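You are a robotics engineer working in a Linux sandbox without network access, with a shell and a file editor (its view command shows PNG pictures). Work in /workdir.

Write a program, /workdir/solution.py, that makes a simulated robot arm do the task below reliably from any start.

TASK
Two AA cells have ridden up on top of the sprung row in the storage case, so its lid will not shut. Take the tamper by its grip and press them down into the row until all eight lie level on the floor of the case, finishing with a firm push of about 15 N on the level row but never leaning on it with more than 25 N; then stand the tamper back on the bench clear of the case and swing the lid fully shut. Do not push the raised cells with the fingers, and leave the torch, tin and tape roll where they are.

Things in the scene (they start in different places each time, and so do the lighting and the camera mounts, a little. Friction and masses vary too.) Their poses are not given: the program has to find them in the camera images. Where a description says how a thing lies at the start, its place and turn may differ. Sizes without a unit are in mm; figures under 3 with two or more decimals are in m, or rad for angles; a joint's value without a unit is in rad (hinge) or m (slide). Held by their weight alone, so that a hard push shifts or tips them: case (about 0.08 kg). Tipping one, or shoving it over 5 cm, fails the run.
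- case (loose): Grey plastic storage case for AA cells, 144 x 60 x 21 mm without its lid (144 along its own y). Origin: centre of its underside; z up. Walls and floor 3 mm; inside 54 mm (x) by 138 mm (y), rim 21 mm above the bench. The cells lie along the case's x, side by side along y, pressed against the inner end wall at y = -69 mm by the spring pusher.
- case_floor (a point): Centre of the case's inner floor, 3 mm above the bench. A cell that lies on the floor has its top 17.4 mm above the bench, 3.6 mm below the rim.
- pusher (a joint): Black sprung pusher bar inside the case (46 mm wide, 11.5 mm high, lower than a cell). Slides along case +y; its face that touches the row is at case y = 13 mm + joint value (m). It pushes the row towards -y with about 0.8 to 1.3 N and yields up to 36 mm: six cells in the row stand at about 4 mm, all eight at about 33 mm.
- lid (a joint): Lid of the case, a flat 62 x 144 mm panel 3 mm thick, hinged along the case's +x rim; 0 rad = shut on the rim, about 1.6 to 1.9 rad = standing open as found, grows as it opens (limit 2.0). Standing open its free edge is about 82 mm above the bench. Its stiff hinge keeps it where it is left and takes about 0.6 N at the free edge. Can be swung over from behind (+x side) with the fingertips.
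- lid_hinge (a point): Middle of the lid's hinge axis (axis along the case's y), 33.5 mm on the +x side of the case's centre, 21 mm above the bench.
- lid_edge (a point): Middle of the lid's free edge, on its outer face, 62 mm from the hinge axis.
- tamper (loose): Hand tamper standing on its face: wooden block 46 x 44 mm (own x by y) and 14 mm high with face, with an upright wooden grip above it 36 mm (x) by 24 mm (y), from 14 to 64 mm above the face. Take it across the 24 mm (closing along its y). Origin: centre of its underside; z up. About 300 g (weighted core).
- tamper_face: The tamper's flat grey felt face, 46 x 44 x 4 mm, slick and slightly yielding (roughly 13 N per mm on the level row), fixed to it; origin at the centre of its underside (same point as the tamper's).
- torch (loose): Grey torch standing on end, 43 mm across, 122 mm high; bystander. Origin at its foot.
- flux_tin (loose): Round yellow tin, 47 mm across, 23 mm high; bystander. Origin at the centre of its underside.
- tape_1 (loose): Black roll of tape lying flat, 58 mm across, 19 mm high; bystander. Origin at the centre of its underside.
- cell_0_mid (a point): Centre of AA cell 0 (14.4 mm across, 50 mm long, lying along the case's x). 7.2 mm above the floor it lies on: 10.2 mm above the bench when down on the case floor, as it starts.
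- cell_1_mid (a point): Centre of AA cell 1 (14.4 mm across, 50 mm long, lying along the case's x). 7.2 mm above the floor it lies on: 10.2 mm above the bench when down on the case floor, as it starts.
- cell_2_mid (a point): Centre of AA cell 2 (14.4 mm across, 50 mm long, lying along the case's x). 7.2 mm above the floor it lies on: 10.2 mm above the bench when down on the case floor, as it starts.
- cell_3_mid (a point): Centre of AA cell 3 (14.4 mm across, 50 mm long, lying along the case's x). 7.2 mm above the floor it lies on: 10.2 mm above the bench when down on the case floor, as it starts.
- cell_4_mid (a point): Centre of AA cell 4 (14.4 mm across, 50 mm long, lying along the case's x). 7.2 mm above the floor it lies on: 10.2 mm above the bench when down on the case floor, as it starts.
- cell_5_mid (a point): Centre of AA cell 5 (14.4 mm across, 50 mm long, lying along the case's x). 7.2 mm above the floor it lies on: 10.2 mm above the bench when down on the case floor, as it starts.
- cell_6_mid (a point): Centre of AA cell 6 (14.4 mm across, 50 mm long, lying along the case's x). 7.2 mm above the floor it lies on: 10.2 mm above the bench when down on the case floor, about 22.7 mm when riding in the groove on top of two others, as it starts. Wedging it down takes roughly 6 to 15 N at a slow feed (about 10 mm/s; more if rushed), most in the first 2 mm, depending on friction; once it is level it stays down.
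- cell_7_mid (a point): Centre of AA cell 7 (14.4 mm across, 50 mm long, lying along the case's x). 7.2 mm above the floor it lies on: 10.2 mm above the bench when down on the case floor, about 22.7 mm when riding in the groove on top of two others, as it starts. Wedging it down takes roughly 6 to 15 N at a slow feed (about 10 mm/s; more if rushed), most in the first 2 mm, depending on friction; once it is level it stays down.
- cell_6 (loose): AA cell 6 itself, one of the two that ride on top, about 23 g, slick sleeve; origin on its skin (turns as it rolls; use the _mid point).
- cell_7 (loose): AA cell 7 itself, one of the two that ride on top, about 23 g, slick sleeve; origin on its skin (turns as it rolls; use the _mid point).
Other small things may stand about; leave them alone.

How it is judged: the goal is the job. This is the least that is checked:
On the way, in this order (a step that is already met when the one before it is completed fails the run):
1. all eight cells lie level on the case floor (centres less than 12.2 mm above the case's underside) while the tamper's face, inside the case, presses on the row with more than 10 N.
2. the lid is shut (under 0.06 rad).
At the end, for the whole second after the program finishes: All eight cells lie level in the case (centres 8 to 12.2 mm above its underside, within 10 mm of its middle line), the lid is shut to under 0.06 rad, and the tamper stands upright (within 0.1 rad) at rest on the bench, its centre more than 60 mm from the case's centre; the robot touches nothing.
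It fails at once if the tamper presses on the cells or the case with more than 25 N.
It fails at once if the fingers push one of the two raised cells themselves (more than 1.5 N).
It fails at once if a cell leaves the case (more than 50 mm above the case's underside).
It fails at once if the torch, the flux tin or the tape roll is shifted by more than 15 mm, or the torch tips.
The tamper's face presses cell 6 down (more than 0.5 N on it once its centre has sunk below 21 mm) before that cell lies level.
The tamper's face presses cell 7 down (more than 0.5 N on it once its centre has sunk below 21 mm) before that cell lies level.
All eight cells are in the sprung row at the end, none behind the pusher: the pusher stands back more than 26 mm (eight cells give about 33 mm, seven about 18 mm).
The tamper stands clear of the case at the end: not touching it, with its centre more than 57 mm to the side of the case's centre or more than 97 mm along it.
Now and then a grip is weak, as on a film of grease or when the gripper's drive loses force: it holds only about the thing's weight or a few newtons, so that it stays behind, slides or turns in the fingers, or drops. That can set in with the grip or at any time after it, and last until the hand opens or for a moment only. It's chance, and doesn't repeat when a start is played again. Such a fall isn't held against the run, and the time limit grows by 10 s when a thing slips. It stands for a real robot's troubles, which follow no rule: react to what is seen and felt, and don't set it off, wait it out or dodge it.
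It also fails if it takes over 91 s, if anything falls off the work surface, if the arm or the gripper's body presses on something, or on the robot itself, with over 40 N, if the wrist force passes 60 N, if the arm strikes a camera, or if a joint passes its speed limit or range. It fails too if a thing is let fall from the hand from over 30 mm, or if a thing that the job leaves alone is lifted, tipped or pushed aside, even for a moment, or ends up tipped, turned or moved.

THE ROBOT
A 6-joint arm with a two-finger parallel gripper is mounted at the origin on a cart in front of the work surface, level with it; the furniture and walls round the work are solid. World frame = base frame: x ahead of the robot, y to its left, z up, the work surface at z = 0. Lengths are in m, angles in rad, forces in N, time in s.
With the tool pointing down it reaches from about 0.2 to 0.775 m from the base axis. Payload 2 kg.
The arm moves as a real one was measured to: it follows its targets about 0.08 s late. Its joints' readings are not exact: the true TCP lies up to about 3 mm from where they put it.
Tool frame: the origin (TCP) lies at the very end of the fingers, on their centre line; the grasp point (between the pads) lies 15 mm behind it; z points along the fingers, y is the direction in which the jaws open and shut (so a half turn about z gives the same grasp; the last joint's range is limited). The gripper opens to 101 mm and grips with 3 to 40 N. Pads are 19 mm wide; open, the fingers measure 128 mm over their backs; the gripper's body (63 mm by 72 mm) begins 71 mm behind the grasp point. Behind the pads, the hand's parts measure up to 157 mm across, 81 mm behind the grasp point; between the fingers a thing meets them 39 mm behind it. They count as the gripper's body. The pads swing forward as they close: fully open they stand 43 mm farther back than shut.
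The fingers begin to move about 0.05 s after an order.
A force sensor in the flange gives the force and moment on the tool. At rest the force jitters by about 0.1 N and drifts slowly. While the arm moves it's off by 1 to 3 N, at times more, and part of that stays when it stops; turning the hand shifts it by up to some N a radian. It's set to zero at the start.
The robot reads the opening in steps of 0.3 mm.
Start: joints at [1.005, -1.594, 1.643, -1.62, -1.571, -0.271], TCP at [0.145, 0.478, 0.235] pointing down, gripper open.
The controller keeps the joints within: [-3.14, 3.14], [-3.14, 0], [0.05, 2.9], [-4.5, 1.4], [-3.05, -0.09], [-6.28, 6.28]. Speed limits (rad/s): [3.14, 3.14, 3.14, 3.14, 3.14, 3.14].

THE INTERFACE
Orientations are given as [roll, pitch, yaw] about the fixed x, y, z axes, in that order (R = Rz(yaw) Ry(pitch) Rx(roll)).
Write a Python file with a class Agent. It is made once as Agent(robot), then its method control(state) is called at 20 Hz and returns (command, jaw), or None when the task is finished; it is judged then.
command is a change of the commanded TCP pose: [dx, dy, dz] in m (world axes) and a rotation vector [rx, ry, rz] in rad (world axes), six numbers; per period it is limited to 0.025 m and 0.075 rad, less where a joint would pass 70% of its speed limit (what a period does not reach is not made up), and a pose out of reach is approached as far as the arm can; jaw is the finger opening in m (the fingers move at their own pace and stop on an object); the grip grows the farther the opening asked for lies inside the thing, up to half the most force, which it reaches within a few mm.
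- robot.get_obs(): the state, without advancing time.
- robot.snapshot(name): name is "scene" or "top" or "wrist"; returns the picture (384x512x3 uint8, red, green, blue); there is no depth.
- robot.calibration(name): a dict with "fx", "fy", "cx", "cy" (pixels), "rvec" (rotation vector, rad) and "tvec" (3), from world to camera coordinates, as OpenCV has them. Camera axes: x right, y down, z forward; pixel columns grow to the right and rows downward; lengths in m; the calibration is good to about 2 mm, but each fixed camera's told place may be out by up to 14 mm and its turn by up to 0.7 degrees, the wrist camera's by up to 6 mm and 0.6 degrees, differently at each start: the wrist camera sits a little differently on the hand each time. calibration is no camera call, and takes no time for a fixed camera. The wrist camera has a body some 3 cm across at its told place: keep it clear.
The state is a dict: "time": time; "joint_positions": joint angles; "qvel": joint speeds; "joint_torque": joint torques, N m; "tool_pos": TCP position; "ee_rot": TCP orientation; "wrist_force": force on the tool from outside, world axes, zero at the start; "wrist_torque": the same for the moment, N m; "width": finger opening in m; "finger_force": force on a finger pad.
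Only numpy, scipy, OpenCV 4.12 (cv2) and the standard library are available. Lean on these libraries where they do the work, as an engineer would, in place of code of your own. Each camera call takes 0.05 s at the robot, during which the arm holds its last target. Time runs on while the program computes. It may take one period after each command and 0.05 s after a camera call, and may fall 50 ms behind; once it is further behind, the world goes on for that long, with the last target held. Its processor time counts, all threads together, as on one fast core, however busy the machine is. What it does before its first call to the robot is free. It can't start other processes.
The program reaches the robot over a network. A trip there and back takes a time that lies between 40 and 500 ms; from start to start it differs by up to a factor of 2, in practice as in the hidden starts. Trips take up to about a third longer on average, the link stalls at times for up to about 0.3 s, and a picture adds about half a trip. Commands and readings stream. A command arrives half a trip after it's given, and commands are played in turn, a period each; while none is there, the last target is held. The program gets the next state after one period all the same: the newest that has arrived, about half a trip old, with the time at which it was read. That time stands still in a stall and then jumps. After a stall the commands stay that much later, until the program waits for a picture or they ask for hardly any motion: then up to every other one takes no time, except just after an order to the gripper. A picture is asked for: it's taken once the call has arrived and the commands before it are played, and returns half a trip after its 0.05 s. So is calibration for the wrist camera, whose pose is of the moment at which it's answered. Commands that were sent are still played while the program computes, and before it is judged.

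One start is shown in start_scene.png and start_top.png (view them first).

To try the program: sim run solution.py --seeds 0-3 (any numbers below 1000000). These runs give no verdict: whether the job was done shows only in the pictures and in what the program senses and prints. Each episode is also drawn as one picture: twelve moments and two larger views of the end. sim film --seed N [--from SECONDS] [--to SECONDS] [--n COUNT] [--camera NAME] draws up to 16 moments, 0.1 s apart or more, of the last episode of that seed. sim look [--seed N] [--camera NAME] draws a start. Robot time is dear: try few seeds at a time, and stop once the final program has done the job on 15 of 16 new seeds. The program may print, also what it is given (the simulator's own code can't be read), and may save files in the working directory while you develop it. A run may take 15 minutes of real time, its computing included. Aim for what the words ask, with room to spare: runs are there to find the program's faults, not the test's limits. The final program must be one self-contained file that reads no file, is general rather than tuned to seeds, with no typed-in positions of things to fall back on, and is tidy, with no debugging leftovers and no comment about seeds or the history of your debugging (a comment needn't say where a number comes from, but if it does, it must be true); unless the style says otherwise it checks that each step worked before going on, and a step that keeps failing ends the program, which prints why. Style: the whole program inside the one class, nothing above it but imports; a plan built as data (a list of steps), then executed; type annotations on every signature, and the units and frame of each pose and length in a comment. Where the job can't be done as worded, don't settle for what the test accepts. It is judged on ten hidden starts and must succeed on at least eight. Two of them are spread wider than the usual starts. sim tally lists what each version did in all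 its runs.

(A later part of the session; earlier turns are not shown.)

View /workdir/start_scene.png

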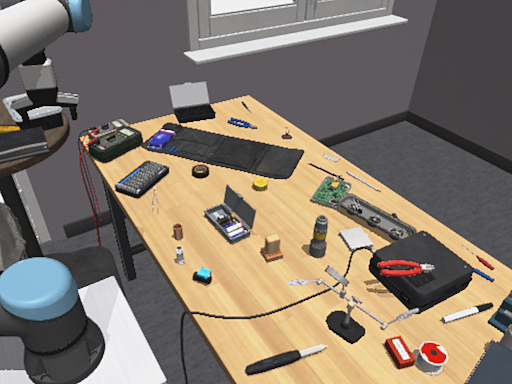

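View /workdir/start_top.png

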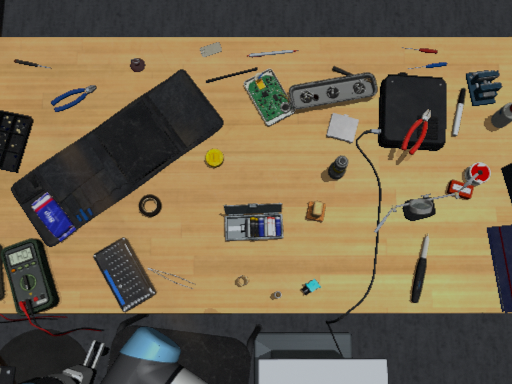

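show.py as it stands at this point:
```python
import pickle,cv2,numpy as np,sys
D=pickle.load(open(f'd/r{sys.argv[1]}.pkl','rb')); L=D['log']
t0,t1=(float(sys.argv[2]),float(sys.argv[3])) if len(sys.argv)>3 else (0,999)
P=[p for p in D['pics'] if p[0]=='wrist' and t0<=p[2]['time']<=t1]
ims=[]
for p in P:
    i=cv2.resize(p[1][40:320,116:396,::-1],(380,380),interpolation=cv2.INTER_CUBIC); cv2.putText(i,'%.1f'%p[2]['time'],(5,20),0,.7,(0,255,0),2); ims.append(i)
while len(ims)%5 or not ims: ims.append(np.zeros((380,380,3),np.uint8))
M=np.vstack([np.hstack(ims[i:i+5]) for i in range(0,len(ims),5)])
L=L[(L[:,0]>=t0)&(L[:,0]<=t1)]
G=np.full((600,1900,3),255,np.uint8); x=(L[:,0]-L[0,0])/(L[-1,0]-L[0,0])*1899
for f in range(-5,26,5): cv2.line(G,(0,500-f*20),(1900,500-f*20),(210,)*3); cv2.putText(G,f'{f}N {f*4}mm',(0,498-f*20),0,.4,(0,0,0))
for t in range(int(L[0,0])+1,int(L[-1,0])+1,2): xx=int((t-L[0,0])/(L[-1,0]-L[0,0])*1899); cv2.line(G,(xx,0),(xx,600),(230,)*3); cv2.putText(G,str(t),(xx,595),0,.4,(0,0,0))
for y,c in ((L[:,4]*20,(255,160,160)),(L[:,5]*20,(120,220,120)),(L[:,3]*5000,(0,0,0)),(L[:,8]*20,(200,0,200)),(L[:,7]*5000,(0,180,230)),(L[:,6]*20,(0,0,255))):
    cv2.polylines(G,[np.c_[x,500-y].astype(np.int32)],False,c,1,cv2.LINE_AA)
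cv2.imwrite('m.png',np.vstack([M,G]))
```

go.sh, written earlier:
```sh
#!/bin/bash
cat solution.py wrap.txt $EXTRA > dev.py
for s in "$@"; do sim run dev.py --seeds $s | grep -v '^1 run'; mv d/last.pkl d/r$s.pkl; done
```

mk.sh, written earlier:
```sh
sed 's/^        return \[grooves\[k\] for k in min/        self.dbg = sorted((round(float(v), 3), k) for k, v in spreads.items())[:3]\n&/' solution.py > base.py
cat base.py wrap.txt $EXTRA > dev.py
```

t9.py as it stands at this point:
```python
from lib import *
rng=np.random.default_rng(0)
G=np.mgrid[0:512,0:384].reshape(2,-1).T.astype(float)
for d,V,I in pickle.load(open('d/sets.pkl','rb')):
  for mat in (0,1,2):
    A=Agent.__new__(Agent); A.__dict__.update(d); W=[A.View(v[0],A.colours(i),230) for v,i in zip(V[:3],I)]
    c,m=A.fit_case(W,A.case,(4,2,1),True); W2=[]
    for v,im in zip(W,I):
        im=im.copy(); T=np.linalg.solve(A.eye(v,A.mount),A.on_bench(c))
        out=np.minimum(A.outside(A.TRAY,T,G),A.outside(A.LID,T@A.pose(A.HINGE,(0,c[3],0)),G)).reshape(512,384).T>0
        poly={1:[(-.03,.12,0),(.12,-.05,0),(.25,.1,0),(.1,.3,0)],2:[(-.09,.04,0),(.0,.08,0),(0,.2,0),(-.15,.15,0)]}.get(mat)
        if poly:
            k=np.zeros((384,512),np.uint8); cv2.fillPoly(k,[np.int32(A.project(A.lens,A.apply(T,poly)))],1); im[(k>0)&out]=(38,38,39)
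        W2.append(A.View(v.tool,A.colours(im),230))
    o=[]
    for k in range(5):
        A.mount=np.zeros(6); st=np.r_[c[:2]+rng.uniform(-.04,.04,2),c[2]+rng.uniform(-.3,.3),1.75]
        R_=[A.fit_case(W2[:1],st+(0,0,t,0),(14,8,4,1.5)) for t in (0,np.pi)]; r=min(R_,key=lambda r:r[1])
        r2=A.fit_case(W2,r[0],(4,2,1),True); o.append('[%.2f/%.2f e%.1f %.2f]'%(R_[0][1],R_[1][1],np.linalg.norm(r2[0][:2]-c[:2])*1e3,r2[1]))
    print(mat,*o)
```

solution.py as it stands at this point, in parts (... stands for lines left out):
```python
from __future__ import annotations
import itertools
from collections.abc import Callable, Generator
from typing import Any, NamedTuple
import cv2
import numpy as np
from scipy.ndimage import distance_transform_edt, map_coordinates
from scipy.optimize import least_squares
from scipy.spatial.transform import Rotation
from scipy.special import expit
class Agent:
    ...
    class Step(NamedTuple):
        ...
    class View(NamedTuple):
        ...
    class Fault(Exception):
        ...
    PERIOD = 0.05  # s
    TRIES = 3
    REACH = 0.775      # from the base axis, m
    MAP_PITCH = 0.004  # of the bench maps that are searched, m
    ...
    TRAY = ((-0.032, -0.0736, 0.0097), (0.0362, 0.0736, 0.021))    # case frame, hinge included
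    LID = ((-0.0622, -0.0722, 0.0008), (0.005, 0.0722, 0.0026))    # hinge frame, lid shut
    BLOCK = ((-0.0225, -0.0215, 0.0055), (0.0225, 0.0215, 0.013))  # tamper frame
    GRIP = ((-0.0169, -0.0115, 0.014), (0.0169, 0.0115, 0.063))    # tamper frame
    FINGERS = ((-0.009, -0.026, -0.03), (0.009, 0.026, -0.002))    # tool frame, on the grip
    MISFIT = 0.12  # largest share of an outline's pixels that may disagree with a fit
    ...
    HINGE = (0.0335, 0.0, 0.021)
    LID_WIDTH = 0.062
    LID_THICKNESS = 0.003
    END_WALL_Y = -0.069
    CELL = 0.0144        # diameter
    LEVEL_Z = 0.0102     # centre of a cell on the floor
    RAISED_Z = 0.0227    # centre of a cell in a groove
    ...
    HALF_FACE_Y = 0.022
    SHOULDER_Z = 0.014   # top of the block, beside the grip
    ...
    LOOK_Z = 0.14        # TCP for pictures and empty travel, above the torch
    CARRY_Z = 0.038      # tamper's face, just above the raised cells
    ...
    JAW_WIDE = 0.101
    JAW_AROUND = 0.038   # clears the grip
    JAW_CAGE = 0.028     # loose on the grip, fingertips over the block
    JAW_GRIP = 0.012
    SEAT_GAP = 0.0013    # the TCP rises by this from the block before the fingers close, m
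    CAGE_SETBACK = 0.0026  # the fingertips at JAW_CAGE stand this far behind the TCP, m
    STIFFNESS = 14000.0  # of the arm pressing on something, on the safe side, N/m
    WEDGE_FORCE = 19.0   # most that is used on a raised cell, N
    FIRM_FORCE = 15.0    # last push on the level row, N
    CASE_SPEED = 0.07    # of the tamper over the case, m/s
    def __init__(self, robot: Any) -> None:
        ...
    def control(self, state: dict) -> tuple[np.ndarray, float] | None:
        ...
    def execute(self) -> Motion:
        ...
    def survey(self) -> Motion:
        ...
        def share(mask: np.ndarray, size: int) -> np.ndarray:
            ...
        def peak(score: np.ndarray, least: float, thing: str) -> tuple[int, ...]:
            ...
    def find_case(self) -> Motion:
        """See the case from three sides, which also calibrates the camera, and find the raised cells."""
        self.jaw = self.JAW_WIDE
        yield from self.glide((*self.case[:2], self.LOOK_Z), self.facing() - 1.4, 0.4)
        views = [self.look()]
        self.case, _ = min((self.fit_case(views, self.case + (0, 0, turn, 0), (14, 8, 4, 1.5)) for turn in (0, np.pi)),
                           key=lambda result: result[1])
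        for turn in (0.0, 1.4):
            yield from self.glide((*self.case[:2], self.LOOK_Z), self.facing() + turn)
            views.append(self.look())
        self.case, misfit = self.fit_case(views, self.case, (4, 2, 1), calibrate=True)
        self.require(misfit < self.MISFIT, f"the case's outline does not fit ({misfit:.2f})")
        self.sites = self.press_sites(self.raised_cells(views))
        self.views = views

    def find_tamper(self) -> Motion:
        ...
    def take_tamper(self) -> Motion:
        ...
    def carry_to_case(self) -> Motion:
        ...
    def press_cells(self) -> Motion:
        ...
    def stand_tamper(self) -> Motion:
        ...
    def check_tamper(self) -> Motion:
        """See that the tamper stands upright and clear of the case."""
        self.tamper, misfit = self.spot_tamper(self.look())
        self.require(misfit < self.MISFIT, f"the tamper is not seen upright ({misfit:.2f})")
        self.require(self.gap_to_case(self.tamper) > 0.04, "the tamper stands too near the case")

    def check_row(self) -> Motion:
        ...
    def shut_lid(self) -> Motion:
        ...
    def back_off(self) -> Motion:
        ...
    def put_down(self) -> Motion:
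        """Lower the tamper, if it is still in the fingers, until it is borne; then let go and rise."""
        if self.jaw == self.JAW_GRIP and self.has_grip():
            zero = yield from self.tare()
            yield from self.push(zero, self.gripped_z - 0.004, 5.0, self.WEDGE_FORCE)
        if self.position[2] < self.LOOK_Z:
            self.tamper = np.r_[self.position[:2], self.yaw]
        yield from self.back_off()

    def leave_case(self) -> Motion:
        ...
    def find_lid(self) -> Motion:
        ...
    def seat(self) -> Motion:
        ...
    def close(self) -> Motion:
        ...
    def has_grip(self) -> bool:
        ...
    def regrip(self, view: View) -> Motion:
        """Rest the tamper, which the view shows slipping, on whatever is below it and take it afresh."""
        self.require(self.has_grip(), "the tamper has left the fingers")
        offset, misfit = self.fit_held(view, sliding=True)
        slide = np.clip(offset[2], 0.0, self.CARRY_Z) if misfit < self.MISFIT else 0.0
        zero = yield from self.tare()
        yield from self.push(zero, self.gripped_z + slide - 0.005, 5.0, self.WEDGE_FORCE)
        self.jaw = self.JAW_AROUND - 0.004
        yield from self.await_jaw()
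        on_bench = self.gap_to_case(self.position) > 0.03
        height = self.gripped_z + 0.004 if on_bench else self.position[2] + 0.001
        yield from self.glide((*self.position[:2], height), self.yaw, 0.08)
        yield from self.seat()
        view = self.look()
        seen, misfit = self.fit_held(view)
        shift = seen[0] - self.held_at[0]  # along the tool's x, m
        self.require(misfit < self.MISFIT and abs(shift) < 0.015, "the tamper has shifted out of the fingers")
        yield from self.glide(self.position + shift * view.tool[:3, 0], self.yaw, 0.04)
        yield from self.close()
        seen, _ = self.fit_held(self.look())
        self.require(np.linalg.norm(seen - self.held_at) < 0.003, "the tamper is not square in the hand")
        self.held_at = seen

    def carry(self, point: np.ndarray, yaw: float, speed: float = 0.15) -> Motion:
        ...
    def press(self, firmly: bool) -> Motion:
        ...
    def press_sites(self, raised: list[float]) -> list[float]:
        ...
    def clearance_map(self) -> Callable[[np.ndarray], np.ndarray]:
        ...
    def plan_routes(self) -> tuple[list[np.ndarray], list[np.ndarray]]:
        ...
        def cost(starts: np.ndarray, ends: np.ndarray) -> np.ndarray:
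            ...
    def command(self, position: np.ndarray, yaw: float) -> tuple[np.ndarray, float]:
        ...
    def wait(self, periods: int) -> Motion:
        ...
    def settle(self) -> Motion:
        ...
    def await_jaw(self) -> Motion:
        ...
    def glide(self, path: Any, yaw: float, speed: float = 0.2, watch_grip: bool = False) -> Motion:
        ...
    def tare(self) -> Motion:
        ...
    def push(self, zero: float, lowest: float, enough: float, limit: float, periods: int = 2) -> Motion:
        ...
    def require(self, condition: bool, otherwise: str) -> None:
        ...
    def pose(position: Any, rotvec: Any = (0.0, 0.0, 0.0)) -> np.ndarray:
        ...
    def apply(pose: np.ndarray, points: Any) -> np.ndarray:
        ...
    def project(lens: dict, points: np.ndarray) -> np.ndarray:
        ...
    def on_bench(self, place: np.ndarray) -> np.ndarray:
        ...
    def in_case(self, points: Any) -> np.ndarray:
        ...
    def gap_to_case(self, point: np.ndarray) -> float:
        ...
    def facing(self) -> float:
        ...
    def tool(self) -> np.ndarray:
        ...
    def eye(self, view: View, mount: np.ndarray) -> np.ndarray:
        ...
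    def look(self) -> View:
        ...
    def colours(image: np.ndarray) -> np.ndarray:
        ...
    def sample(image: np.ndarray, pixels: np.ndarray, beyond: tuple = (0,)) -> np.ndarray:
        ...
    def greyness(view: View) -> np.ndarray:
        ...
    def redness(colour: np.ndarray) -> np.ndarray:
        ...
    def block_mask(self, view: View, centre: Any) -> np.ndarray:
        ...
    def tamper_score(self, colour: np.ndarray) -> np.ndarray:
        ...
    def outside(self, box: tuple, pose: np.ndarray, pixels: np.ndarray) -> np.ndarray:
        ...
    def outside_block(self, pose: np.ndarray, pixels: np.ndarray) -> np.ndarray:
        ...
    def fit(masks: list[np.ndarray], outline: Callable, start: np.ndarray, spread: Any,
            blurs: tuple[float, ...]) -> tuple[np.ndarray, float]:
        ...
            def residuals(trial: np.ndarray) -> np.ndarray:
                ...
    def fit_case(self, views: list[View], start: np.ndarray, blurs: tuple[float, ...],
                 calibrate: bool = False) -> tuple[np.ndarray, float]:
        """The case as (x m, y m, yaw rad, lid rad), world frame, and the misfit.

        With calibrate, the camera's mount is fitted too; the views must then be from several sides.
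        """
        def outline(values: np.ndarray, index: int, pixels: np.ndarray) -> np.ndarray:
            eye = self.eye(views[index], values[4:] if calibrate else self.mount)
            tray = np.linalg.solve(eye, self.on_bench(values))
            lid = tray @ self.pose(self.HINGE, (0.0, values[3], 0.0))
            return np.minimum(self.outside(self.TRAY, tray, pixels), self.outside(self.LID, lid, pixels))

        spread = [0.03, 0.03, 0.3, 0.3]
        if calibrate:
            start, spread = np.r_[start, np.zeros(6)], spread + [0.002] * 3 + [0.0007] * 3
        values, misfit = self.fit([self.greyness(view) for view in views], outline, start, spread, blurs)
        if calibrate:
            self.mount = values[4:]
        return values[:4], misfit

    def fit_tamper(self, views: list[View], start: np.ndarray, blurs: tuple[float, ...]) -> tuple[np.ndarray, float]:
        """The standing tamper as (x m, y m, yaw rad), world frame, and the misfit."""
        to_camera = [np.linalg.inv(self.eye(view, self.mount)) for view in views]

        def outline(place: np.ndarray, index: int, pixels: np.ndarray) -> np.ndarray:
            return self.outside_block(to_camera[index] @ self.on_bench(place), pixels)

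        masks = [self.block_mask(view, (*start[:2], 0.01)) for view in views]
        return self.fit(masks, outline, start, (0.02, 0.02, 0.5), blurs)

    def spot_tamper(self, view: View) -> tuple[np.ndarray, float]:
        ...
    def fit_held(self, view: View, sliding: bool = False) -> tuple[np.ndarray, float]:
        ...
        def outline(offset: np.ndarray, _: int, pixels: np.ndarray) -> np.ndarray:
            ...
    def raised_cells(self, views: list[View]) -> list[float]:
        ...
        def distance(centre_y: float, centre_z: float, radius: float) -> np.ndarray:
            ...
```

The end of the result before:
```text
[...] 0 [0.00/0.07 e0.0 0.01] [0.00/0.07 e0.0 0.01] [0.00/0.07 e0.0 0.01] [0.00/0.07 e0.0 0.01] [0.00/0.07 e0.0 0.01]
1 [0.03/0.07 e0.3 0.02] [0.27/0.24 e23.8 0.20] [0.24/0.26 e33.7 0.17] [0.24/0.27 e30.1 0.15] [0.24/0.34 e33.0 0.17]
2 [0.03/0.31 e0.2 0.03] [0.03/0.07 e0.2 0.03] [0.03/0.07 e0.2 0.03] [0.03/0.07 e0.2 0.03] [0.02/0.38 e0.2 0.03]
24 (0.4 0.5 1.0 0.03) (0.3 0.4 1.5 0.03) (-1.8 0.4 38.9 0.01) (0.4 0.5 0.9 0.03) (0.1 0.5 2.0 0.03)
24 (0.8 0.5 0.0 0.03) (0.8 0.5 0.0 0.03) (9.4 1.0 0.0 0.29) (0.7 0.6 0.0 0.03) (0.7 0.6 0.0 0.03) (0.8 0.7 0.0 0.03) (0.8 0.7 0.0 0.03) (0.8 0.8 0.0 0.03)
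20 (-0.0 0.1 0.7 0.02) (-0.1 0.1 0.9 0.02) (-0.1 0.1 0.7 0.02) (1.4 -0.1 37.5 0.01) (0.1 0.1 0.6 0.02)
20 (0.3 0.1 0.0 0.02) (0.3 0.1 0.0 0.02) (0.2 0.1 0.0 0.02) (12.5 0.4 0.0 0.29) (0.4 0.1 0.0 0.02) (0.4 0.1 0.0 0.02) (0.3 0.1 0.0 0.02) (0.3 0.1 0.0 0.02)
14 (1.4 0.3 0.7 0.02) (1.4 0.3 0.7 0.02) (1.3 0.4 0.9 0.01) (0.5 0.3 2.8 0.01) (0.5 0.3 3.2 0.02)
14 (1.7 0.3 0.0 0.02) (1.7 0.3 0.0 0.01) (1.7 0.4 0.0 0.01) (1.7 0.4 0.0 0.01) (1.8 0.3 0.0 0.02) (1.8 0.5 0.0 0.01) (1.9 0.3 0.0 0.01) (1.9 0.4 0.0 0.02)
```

```bash
cd /workdir; python3 - <<'E'
s=open('solution.py').read()
a=s.index("        self.case, _ = min((self.fit_case(views, self.case + (0, 0, turn"); b=s.index("        for turn in (0.0, 1.4)")
s=s[:a]+"        self.case = self.spot_case(views[0])\n"+s[b:]
s=s.replace('''    def fit_tamper(self''','''    def spot_case(self, view: View) -> np.ndarray:
        """Search a view for the open case round its last known place; returns the place as fit_case() does."""
        shifts = sorted(itertools.product((0.0, -0.03, 0.03), repeat=2), key=np.linalg.norm)  # world frame, m
        best, least = self.case, np.inf
        for shift, turn in itertools.product(shifts, (0.0, np.pi)):
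            place, misfit = self.fit_case([view], np.r_[self.case[:3] + (*shift, turn), 1.75], (10, 4, 1.5))
            if misfit < least and 1.4 < place[3] < 2.1:
                best, least = place, misfit
            if least < 0.04:
                break
        return best

    def fit_tamper(self''')
open('solution.py','w').write(s)
t=open('t9.py').read()
t=t.replace("R_=[A.fit_case(W2[:1],st+(0,0,t,0),(14,8,4,1.5)) for t in (0,np.pi)]; r=min(R_,key=lambda r:r[1])","A.case=st+(0,0,np.pi*(k==4),0); t0=time.time(); r=[A.spot_case(W2[0])]; dt=time.time()-t0")
t=t.replace("'[%.2f/%.2f e%.1f %.2f]'%(R_[0][1],R_[1][1],","'[%.1fs e%.1f %.2f]'%(dt,")
open('t9.py','w').write(t)
E
. ./mk.sh; OMP_NUM_THREADS=1 python3 t9.py
```

```text
0 [0.1s e0.0 0.02] [0.1s e0.0 0.02] [0.1s e0.0 0.02] [0.1s e0.0 0.02] [0.1s e0.0 0.02]
1 [0.1s e0.1 0.03] [0.1s e0.1 0.03] [0.1s e0.1 0.03] [0.1s e0.1 0.03] [1.0s e0.1 0.03]
2 [0.1s e0.1 0.04] [0.1s e0.1 0.04] [0.3s e0.1 0.04] [0.1s e0.1 0.04] [0.1s e0.1 0.04]
0 [0.1s e0.0 0.02] [0.1s e0.0 0.02] [0.1s e0.0 0.02] [0.1s e0.0 0.02] [0.1s e0.0 0.02]
1 [0.1s e0.2 0.03] [0.1s e0.2 0.03] [0.2s e0.2 0.03] [0.6s e0.2 0.03] [0.3s e0.2 0.03]
2 [0.1s e0.1 0.04] [0.1s e0.1 0.04] [0.1s e0.1 0.04] [0.1s e0.1 0.04] [0.1s e0.1 0.04]
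0 [0.1s e0.0 0.01] [0.1s e0.0 0.01] [0.1s e0.0 0.01] [0.1s e0.0 0.01] [0.1s e0.0 0.01]
1 [0.1s e0.1 0.02] [0.1s e0.1 0.02] [0.3s e0.1 0.02] [0.2s e0.1 0.02] [0.4s e0.1 0.02]
2 [0.1s e0.1 0.02] [0.1s e0.1 0.02] [0.1s e0.1 0.02] [0.1s e0.1 0.02] [0.1s e0.1 0.02]
0 [0.1s e0.0 0.02] [0.1s e0.0 0.02] [0.1s e0.0 0.02] [0.1s e0.0 0.02] [0.1s e0.0 0.02]
1 [0.1s e0.1 0.03] [0.1s e0.1 0.03] [0.7s e0.1 0.03] [0.1s e0.1 0.03] [0.5s e0.1 0.03]
2 [0.1s e0.1 0.04] [0.1s e0.1 0.04] [0.1s e0.1 0.04] [0.2s e0.1 0.04] [0.4s e0.1 0.04]
0 [0.1s e0.0 0.01] [0.1s e0.0 0.01] [0.1s e0.0 0.01] [0.1s e0.0 0.01] [0.1s e0.0 0.01]
1 [0.1s e0.3 0.02] [1.1s e0.3 0.02] [0.2s e0.3 0.02] [0.3s e0.3 0.02] [0.2s e0.3 0.02]
2 [0.1s e0.2 0.03] [0.1s e0.2 0.03] [0.1s e0.2 0.03] [0.1s e0.2 0.03] [0.2s e0.2 0.03]
```

```bash
cd /workdir; python3 - <<'E'
s=open('solution.py').read()
s=s.replace("        if calibrate:\n            self.mount = values[4:]","        if calibrate and misfit < self.MISFIT:\n            self.mount = values[4:]")
open('solution.py','w').write(s)
i=open('inj.txt').read().replace("    def carry(s,*a):","    def press_cells(s):\n        if s.n<100: s.n=100\n        yield from super().press_cells()\n    def carry(s,*a):")
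open('inj.txt','w').write(i)
E
t(){ sed "s/NTH/$1/g; s/PER/$2/g" inj.txt > inj_.txt; EXTRA=inj_.txt ./go.sh $3; }; t 101 16 47; t 102 1 44;  t 105 12 11
```

```text
seed 47: stopped at 55.23 s: the program stopped with an error, or used up its computing time (55.23 s, 0.75 s of it while the program computed)
  peaks (forces smoothed over 0.04 s; joint_speed as a share of its limit): {'wrist_N': 17.81, 'joint_speed': 0.44}
  printed:
    Traceback (most recent call last):
      File "/workdir/dev.py", line 874, in control
        out=super().control(st)
      File "/workdir/dev.py", line 827, in control
        try: out=super().control(st)
                 ~~~~~~~~~~~~~~~^^^^
      File "/workdir/dev.py", line 122, in control
        return next(self.program, None)
      File "/workdir/dev.py", line 859, in execute
        yield from super().execute()
      File "/workdir/dev.py", line 132, in execute
        yield from step.action()
    TypeError: 'NoneType' object is not iterable
       6.5 case [ 0.4179  0.3589 -0.3224  1.8944] 0.028 d [-1.6 -1.2 -4.1] [ 1.9374  2.3473 -1.9292 -0.0421 -8.9855 -0.2985]
       6.5 raised [(0.0599, (1, 4)), (0.0772, (1, 3)), (0.0826, (1,))]
       10.4 tamper [0.4721 0.0339 3.2916] 0.002
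       14.1 push True 1.9s z-grip 12.1 peak 6.2 end 6.2
       15.0 routes [[154.0, -291.0], [25.0, -120.0], [-8.0, -106.0], [-8.0, -106.0], [10.0, -135.0]]
       20.6 LOOSE at [0.3875 0.287  0.0514]
    21.3 s: the tamper slips in the fingers
       26.6 push True 5.1s z-grip 20.3 peak 8.6 end 8.6
       28.1 push True 0.3s z-grip 19.8 peak 7.0 end 7.0
       32.5 case [ 0.4172  0.3593 -0.3245  1.8944] 0.026 d [-0.7  0.4 -2.1] 
       34.4 push True 1.2s z-grip 29.7 peak 3.7 end 3.7
       37.0 push False 2.6s z-grip 19.4 peak 7.3 end 0.8
       37.8 push True 0.8s z-grip 17.4 peak 7.7 end 7.7
       40.2 case [ 0.4174  0.3593 -0.3251  1.8944] 0.025 d [-0.5  0.4 -2.6] 
       41.9 push True 1.2s z-grip 29.5 peak 3.3 end 3.3
       44.9 push False 3.0s z-grip 19.5 peak 9.2 end 0.7
       47.5 push True 2.6s z-grip 17.0 peak 15.2 end 15.2
       53.5 push True 1.2s z-grip -0.2 peak 8.4 end 8.4
seed 47 drawn, picture: /workdir/pics/film_12_47.png
seed 44: stopped at 51.54 s: the program stopped with an error, or used up its computing time (51.54 s, 0.97 s of it while the program computed)
  peaks (forces smoothed over 0.04 s; joint_speed as a share of its limit): {'wrist_N': 14.03, 'joint_speed': 0.44}
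  printed:
    Traceback (most recent call last):
      File "/workdir/dev.py", line 874, in control
        out=super().control(st)
      File "/workdir/dev.py", line 827, in control
        try: out=super().control(st)
                 ~~~~~~~~~~~~~~~^^^^
      File "/workdir/dev.py", line 122, in control
        return next(self.program, None)
      File "/workdir/dev.py", line 859, in execute
        yield from super().execute()
      File "/workdir/dev.py", line 132, in execute
        yield from step.action()
    TypeError: 'NoneType' object is not iterable
       7.5 case [0.5971 0.1208 0.3696 1.8491] 0.019 d [ 3.2  3.7 -1.1] [ 4.2377 -3.4483  5.5956  0.0565 -2.8862 -0.4918]
       7.5 raised [(0.0629, (1, 4)), (0.085, (4,)), (0.0908, (1, 3))]
       10.5 tamper [ 0.4867 -0.0682  4.2027] 0.001
       14.2 push True 2.0s z-grip 12.2 peak 5.2 end 5.2
       15.0 routes [[-171.0, -136.0], [-64.0, -60.0], [-64.0, -20.0], [-95.0, -15.0]]
       20.6 case [0.596  0.1207 0.3715 1.8491] 0.017 d [-1.1 -0.1  1.9] 
       22.2 push True 1.1s z-grip 30.1 peak 3.6 end 3.6
       24.8 push False 2.6s z-grip 19.6 peak 6.2 end 0.7
       25.5 push True 0.7s z-grip 17.8 peak 7.3 end 7.3
       25.5 LOOSE at [0.5947 0.127  0.032 ]
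    26.3 s: the tamper slips in the fingers
       31.2 push False 4.7s z-grip 17.5 peak 1.1 end 0.2
       33.0 push True 0.8s z-grip 16.4 peak 4.3 end 4.3
       36.4 case [0.5962 0.1206 0.3698 1.8491] 0.017 d [-0.9 -0.3  0.1] 
       38.0 push True 1.0s z-grip 30.0 peak 3.6 end 3.6
       41.0 push False 3.0s z-grip 19.6 peak 9.7 end 0.7
       44.1 push True 3.0s z-grip 17.5 peak 15.0 end 15.0
       49.9 push True 1.1s z-grip 0.1 peak 8.5 end 8.5
seed 44 drawn, picture: /workdir/pics/film_13_44.png
seed 11: stopped at 55.82 s: the program stopped with an error, or used up its computing time (55.82 s, 0.67 s of it while the program computed)
  peaks (forces smoothed over 0.04 s; joint_speed as a share of its limit): {'wrist_N': 17.72, 'joint_speed': 0.44}
  printed:
    Traceback (most recent call last):
      File "/workdir/dev.py", line 874, in control
        out=super().control(st)
      File "/workdir/dev.py", line 827, in control
        try: out=super().control(st)
                 ~~~~~~~~~~~~~~~^^^^
      File "/workdir/dev.py", line 122, in control
        return next(self.program, None)
      File "/workdir/dev.py", line 859, in execute
        yield from super().execute()
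      File "/workdir/dev.py", line 132, in execute
        yield from step.action()
    TypeError: 'NoneType' object is not iterable
       6.5 case [ 0.3895  0.2759 -0.3844  1.6734] 0.016 d [-2.3  5.3 -2.5] [-1.962  -4.4465 -2.1873 -0.2177 -4.1866 -0.0895]
       6.5 raised [(0.0618, (1, 4)), (0.0831, (4,)), (0.0858, (2, 4))]
       11.0 tamper [ 0.508  -0.0345  2.4597] 0.004
       14.6 push True 1.9s z-grip 12.3 peak 4.4 end 4.4
       15.6 routes [[226.0, -243.0], [-30.0, -106.0], [-8.0, -106.0], [10.0, -135.0]]
       23.3 case [ 0.3887  0.276  -0.3839  1.6734] 0.018 d [-0.8  0.1  0.4] 
       25.2 push True 1.3s z-grip 29.3 peak 3.4 end 3.4
       27.5 push False 2.3s z-grip 19.5 peak 5.0 end 0.4
       28.5 push True 1.0s z-grip 17.0 peak 8.1 end 8.1
       30.7 case [ 0.3889  0.276  -0.3865  1.6734] 0.018 d [-0.6  0.1 -2.1] 
       32.7 push True 1.4s z-grip 29.0 peak 4.0 end 4.0
       35.5 push False 2.7s z-grip 19.5 peak 7.8 end 0.9
       38.1 push True 2.7s z-grip 16.5 peak 15.0 end 15.0
       39.4 LOOSE at [0.364  0.2204 0.0516]
    40.3 s: the tamper slips in the fingers
       45.9 push True 5.3s z-grip 19.7 peak 6.2 end 6.2
       47.3 push True 0.4s z-grip 19.2 peak 4.9 end 4.9
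       54.0 push True 1.5s z-grip -0.7 peak 7.9 end 7.9
seed 11 drawn, picture: /workdir/pics/film_14_11.png
```

```bash
cd /workdir; python3 - <<'E'
s=open('solution.py').read()
s=s.replace('''clear of the case."""
        self.tamper, misfit''','''clear of the case."""
        yield from self.glide((*self.tamper[:2], self.LOOK_Z), self.yaw)
        self.tamper, misfit''')
open('solution.py','w').write(s)
E
python3 show.py 11 37 56; cp m.png m2.png; python3 show.py 47 19 34
```

View /workdir/m.png

View /workdir/m2.png

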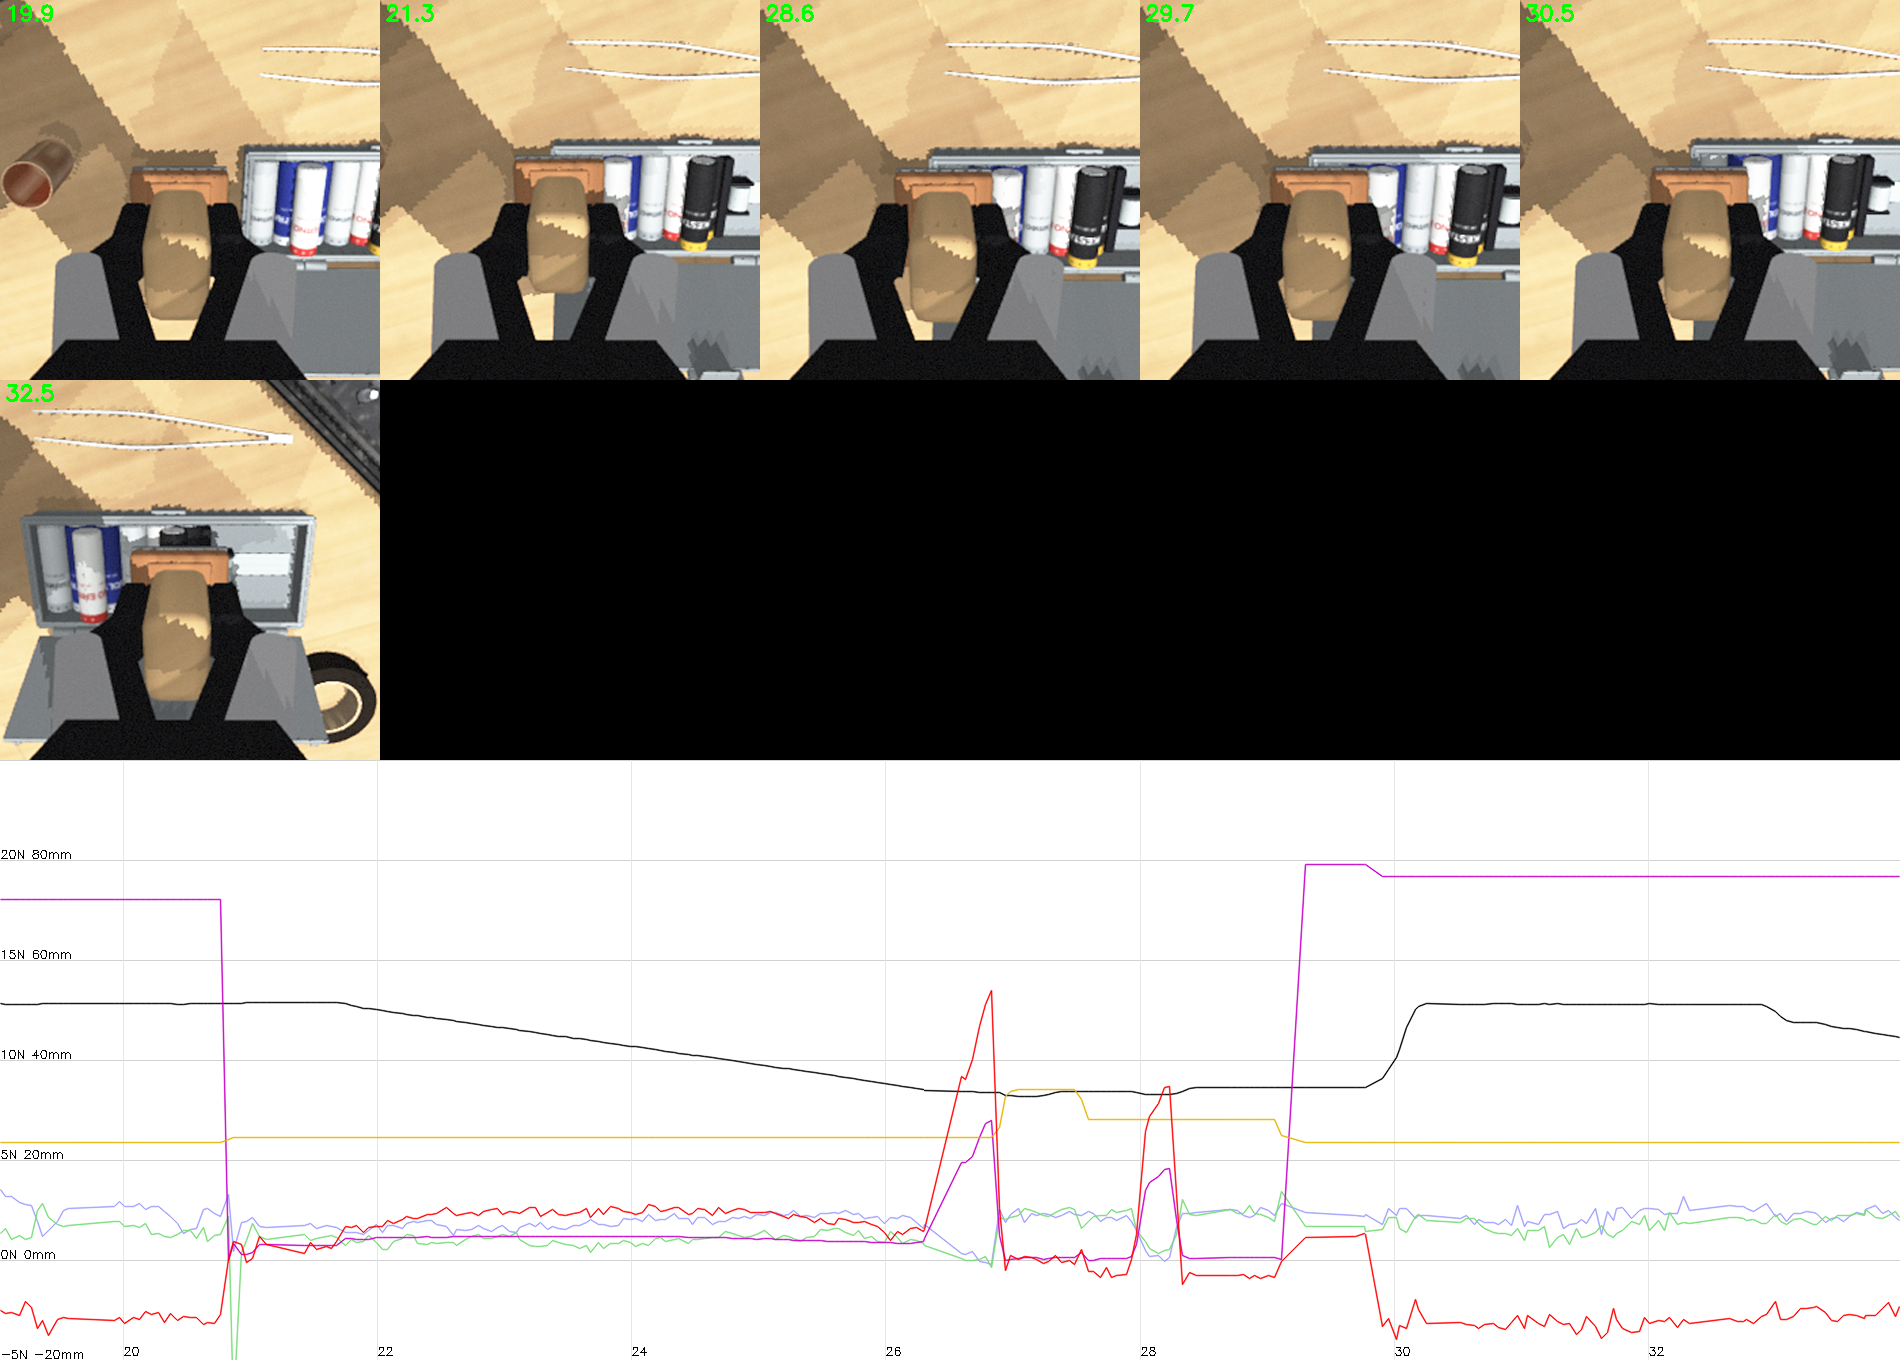

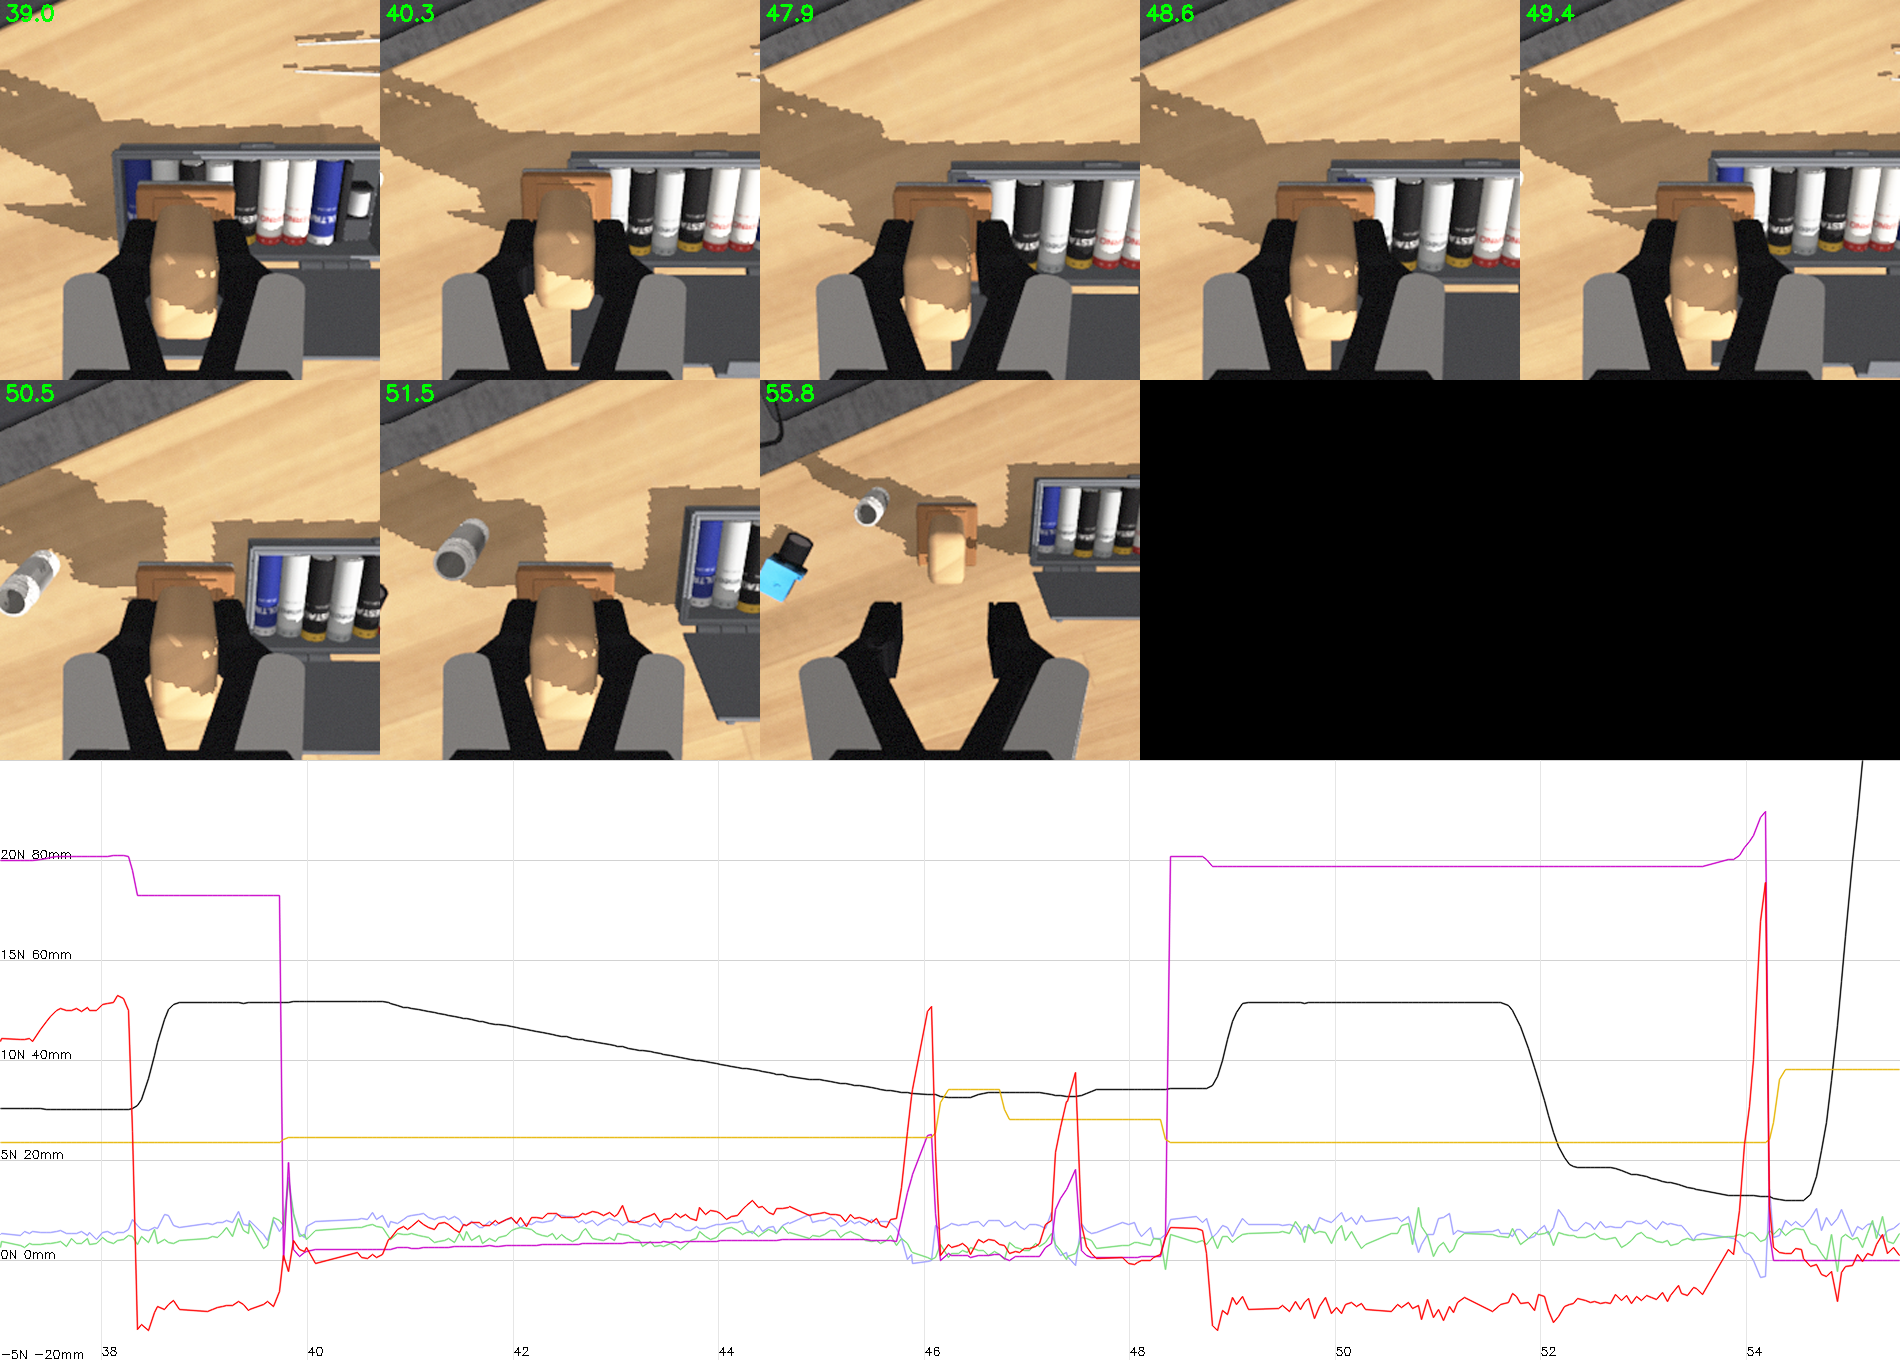

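```bash
cd /workdir; sed -i 's/self.gripped_z - 0.004, 5.0, self.WEDGE_FORCE)/self.gripped_z - 0.004, 4.0, 12.0)/; s/slide - 0.005, 5.0, self.WEDGE_FORCE)/slide - 0.005, 5.0, 14.0)/' solution.py
python3 - <<'E'
i=open('inj.txt').read()
i=i.replace("        out=super().control(st)","        if s.loose and s.since<PER+16: st=dict(st,finger_force=s.ff)\n        elif s.loose and s.since>PER+16: s.loose=False\n        s.ff=st['finger_force']\n        out=super().control(st)").replace("(out[0],0.0243)","(out[0],0.0249)")
open('inj2.txt','w').write(i)
E
t(){ sed "s/NTH/$1/g; s/PER/$2/g" $4 > inj_.txt; EXTRA=inj_.txt ./go.sh $3; }; t 2 10 9 inj2.txt
```

```text
seed 9: ran (84.24 s, 0.8 s of it while the program computed)
  peaks (forces smoothed over 0.04 s; joint_speed as a share of its limit): {'wrist_N': 14.61, 'joint_speed': 0.44}
  printed:
       7.0 case [0.4883 0.2416 0.2169 1.8463] 0.014 d [-1.7 -2.   0.1] [ -1.9332  -4.363    2.099  -16.0898  -2.788   -0.5302]
       7.0 raised [(0.0548, (1, 4)), (0.0681, (1,)), (0.0689, (4,))]
       11.5 tamper [ 0.4046 -0.1116  3.4501] 0.010
       15.4 push True 2.1s z-grip 11.8 peak 5.8 end 5.8
       16.4 routes [[-158.0, -327.0], [-5.0, -240.0], [-30.0, -106.0], [-64.0, -60.0], [-95.0, -75.0]]
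       18.1 LOOSE at [ 0.4292 -0.0894  0.0511]
    19.5 s: the tamper slips in the fingers
       23.1 push False 3.3s z-grip 33.4 peak 2.7 end 2.7
       26.5 push True 1.8s z-grip -0.8 peak 4.2 end 4.2
    31.4 s: the tamper slips in the fingers
       40.7 push True 9.1s z-grip 4.6 peak 6.2 end 6.2
       43.4 push True 1.7s z-grip -0.7 peak 4.4 end 4.4
       50.6 case [0.4873 0.2417 0.2209 1.8463] 0.020 d [-1.   0.1  4. ] 
       52.3 push True 1.1s z-grip 30.2 peak 3.5 end 3.5
       54.9 push False 2.5s z-grip 19.7 peak 6.7 end 0.8
       55.6 push True 0.7s z-grip 17.8 peak 7.8 end 7.8
       58.1 case [0.4874 0.2419 0.2162 1.8463] 0.028 d [-0.9  0.3 -0.7] 
       59.9 push True 1.2s z-grip 30.1 peak 3.0 end 3.0
       63.0 push False 3.1s z-grip 19.6 peak 9.7 end 1.2
       65.5 push True 2.5s z-grip 17.5 peak 14.9 end 14.7
       72.0 push True 1.7s z-grip 0.2 peak 4.0 end 4.0
       75.3 case [0.4885 0.2418 0.2182 1.8947] 0.009 d [0.3 0.2 1.3] 
       75.3 raised [(0.049, ()), (0.0613, (1,)), (0.0657, (5,))]
       81.9 push True 1.8s z-grip 11.8 peak 5.5 end 5.5
    Done: the row is level, the tamper stands aside and the lid is shut.
       held 16.4:(-0.2 0.2 0 0.02) 17.6:(-0.2 0.2 0 0.02) 19.5:(12.5 0.3 0 0.38) 19.5:(12.4 0.2 38 0.01) 27.1:(12.0 -0.1 0 0.02) 28.4:(-0.3 0.2 0 0.02) 29.5:(-0.3 0.2 0 0.02) 30.6:(-0.3 0.2 0 0.02) 31.4:(1.2 0.2 0 0.01) 31.4:(-0.6 0.2 5 0.01) 44.0:(-0.9 -0.2 0 0.02) 44.8:(-0.2 0.2 0 0.02) 46.0:(-0.3 0.1 0 0.02) 47.7:(-0.3 0.2 0 0.02) 50.6:(-0.7 -0.1 0 0.02) 56.5:(-0.7 0.1 0 0.02) 58.1:(-0.5 -0.2 0 0.07) 66.5:(-0.4 0.0 0 0.02) 68.4:(-0.3 0.2 0 0.02) 69.3:(-0.3 0.2 0 0.02)
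seed 9 drawn, picture: /workdir/pics/film_15_9.png
```

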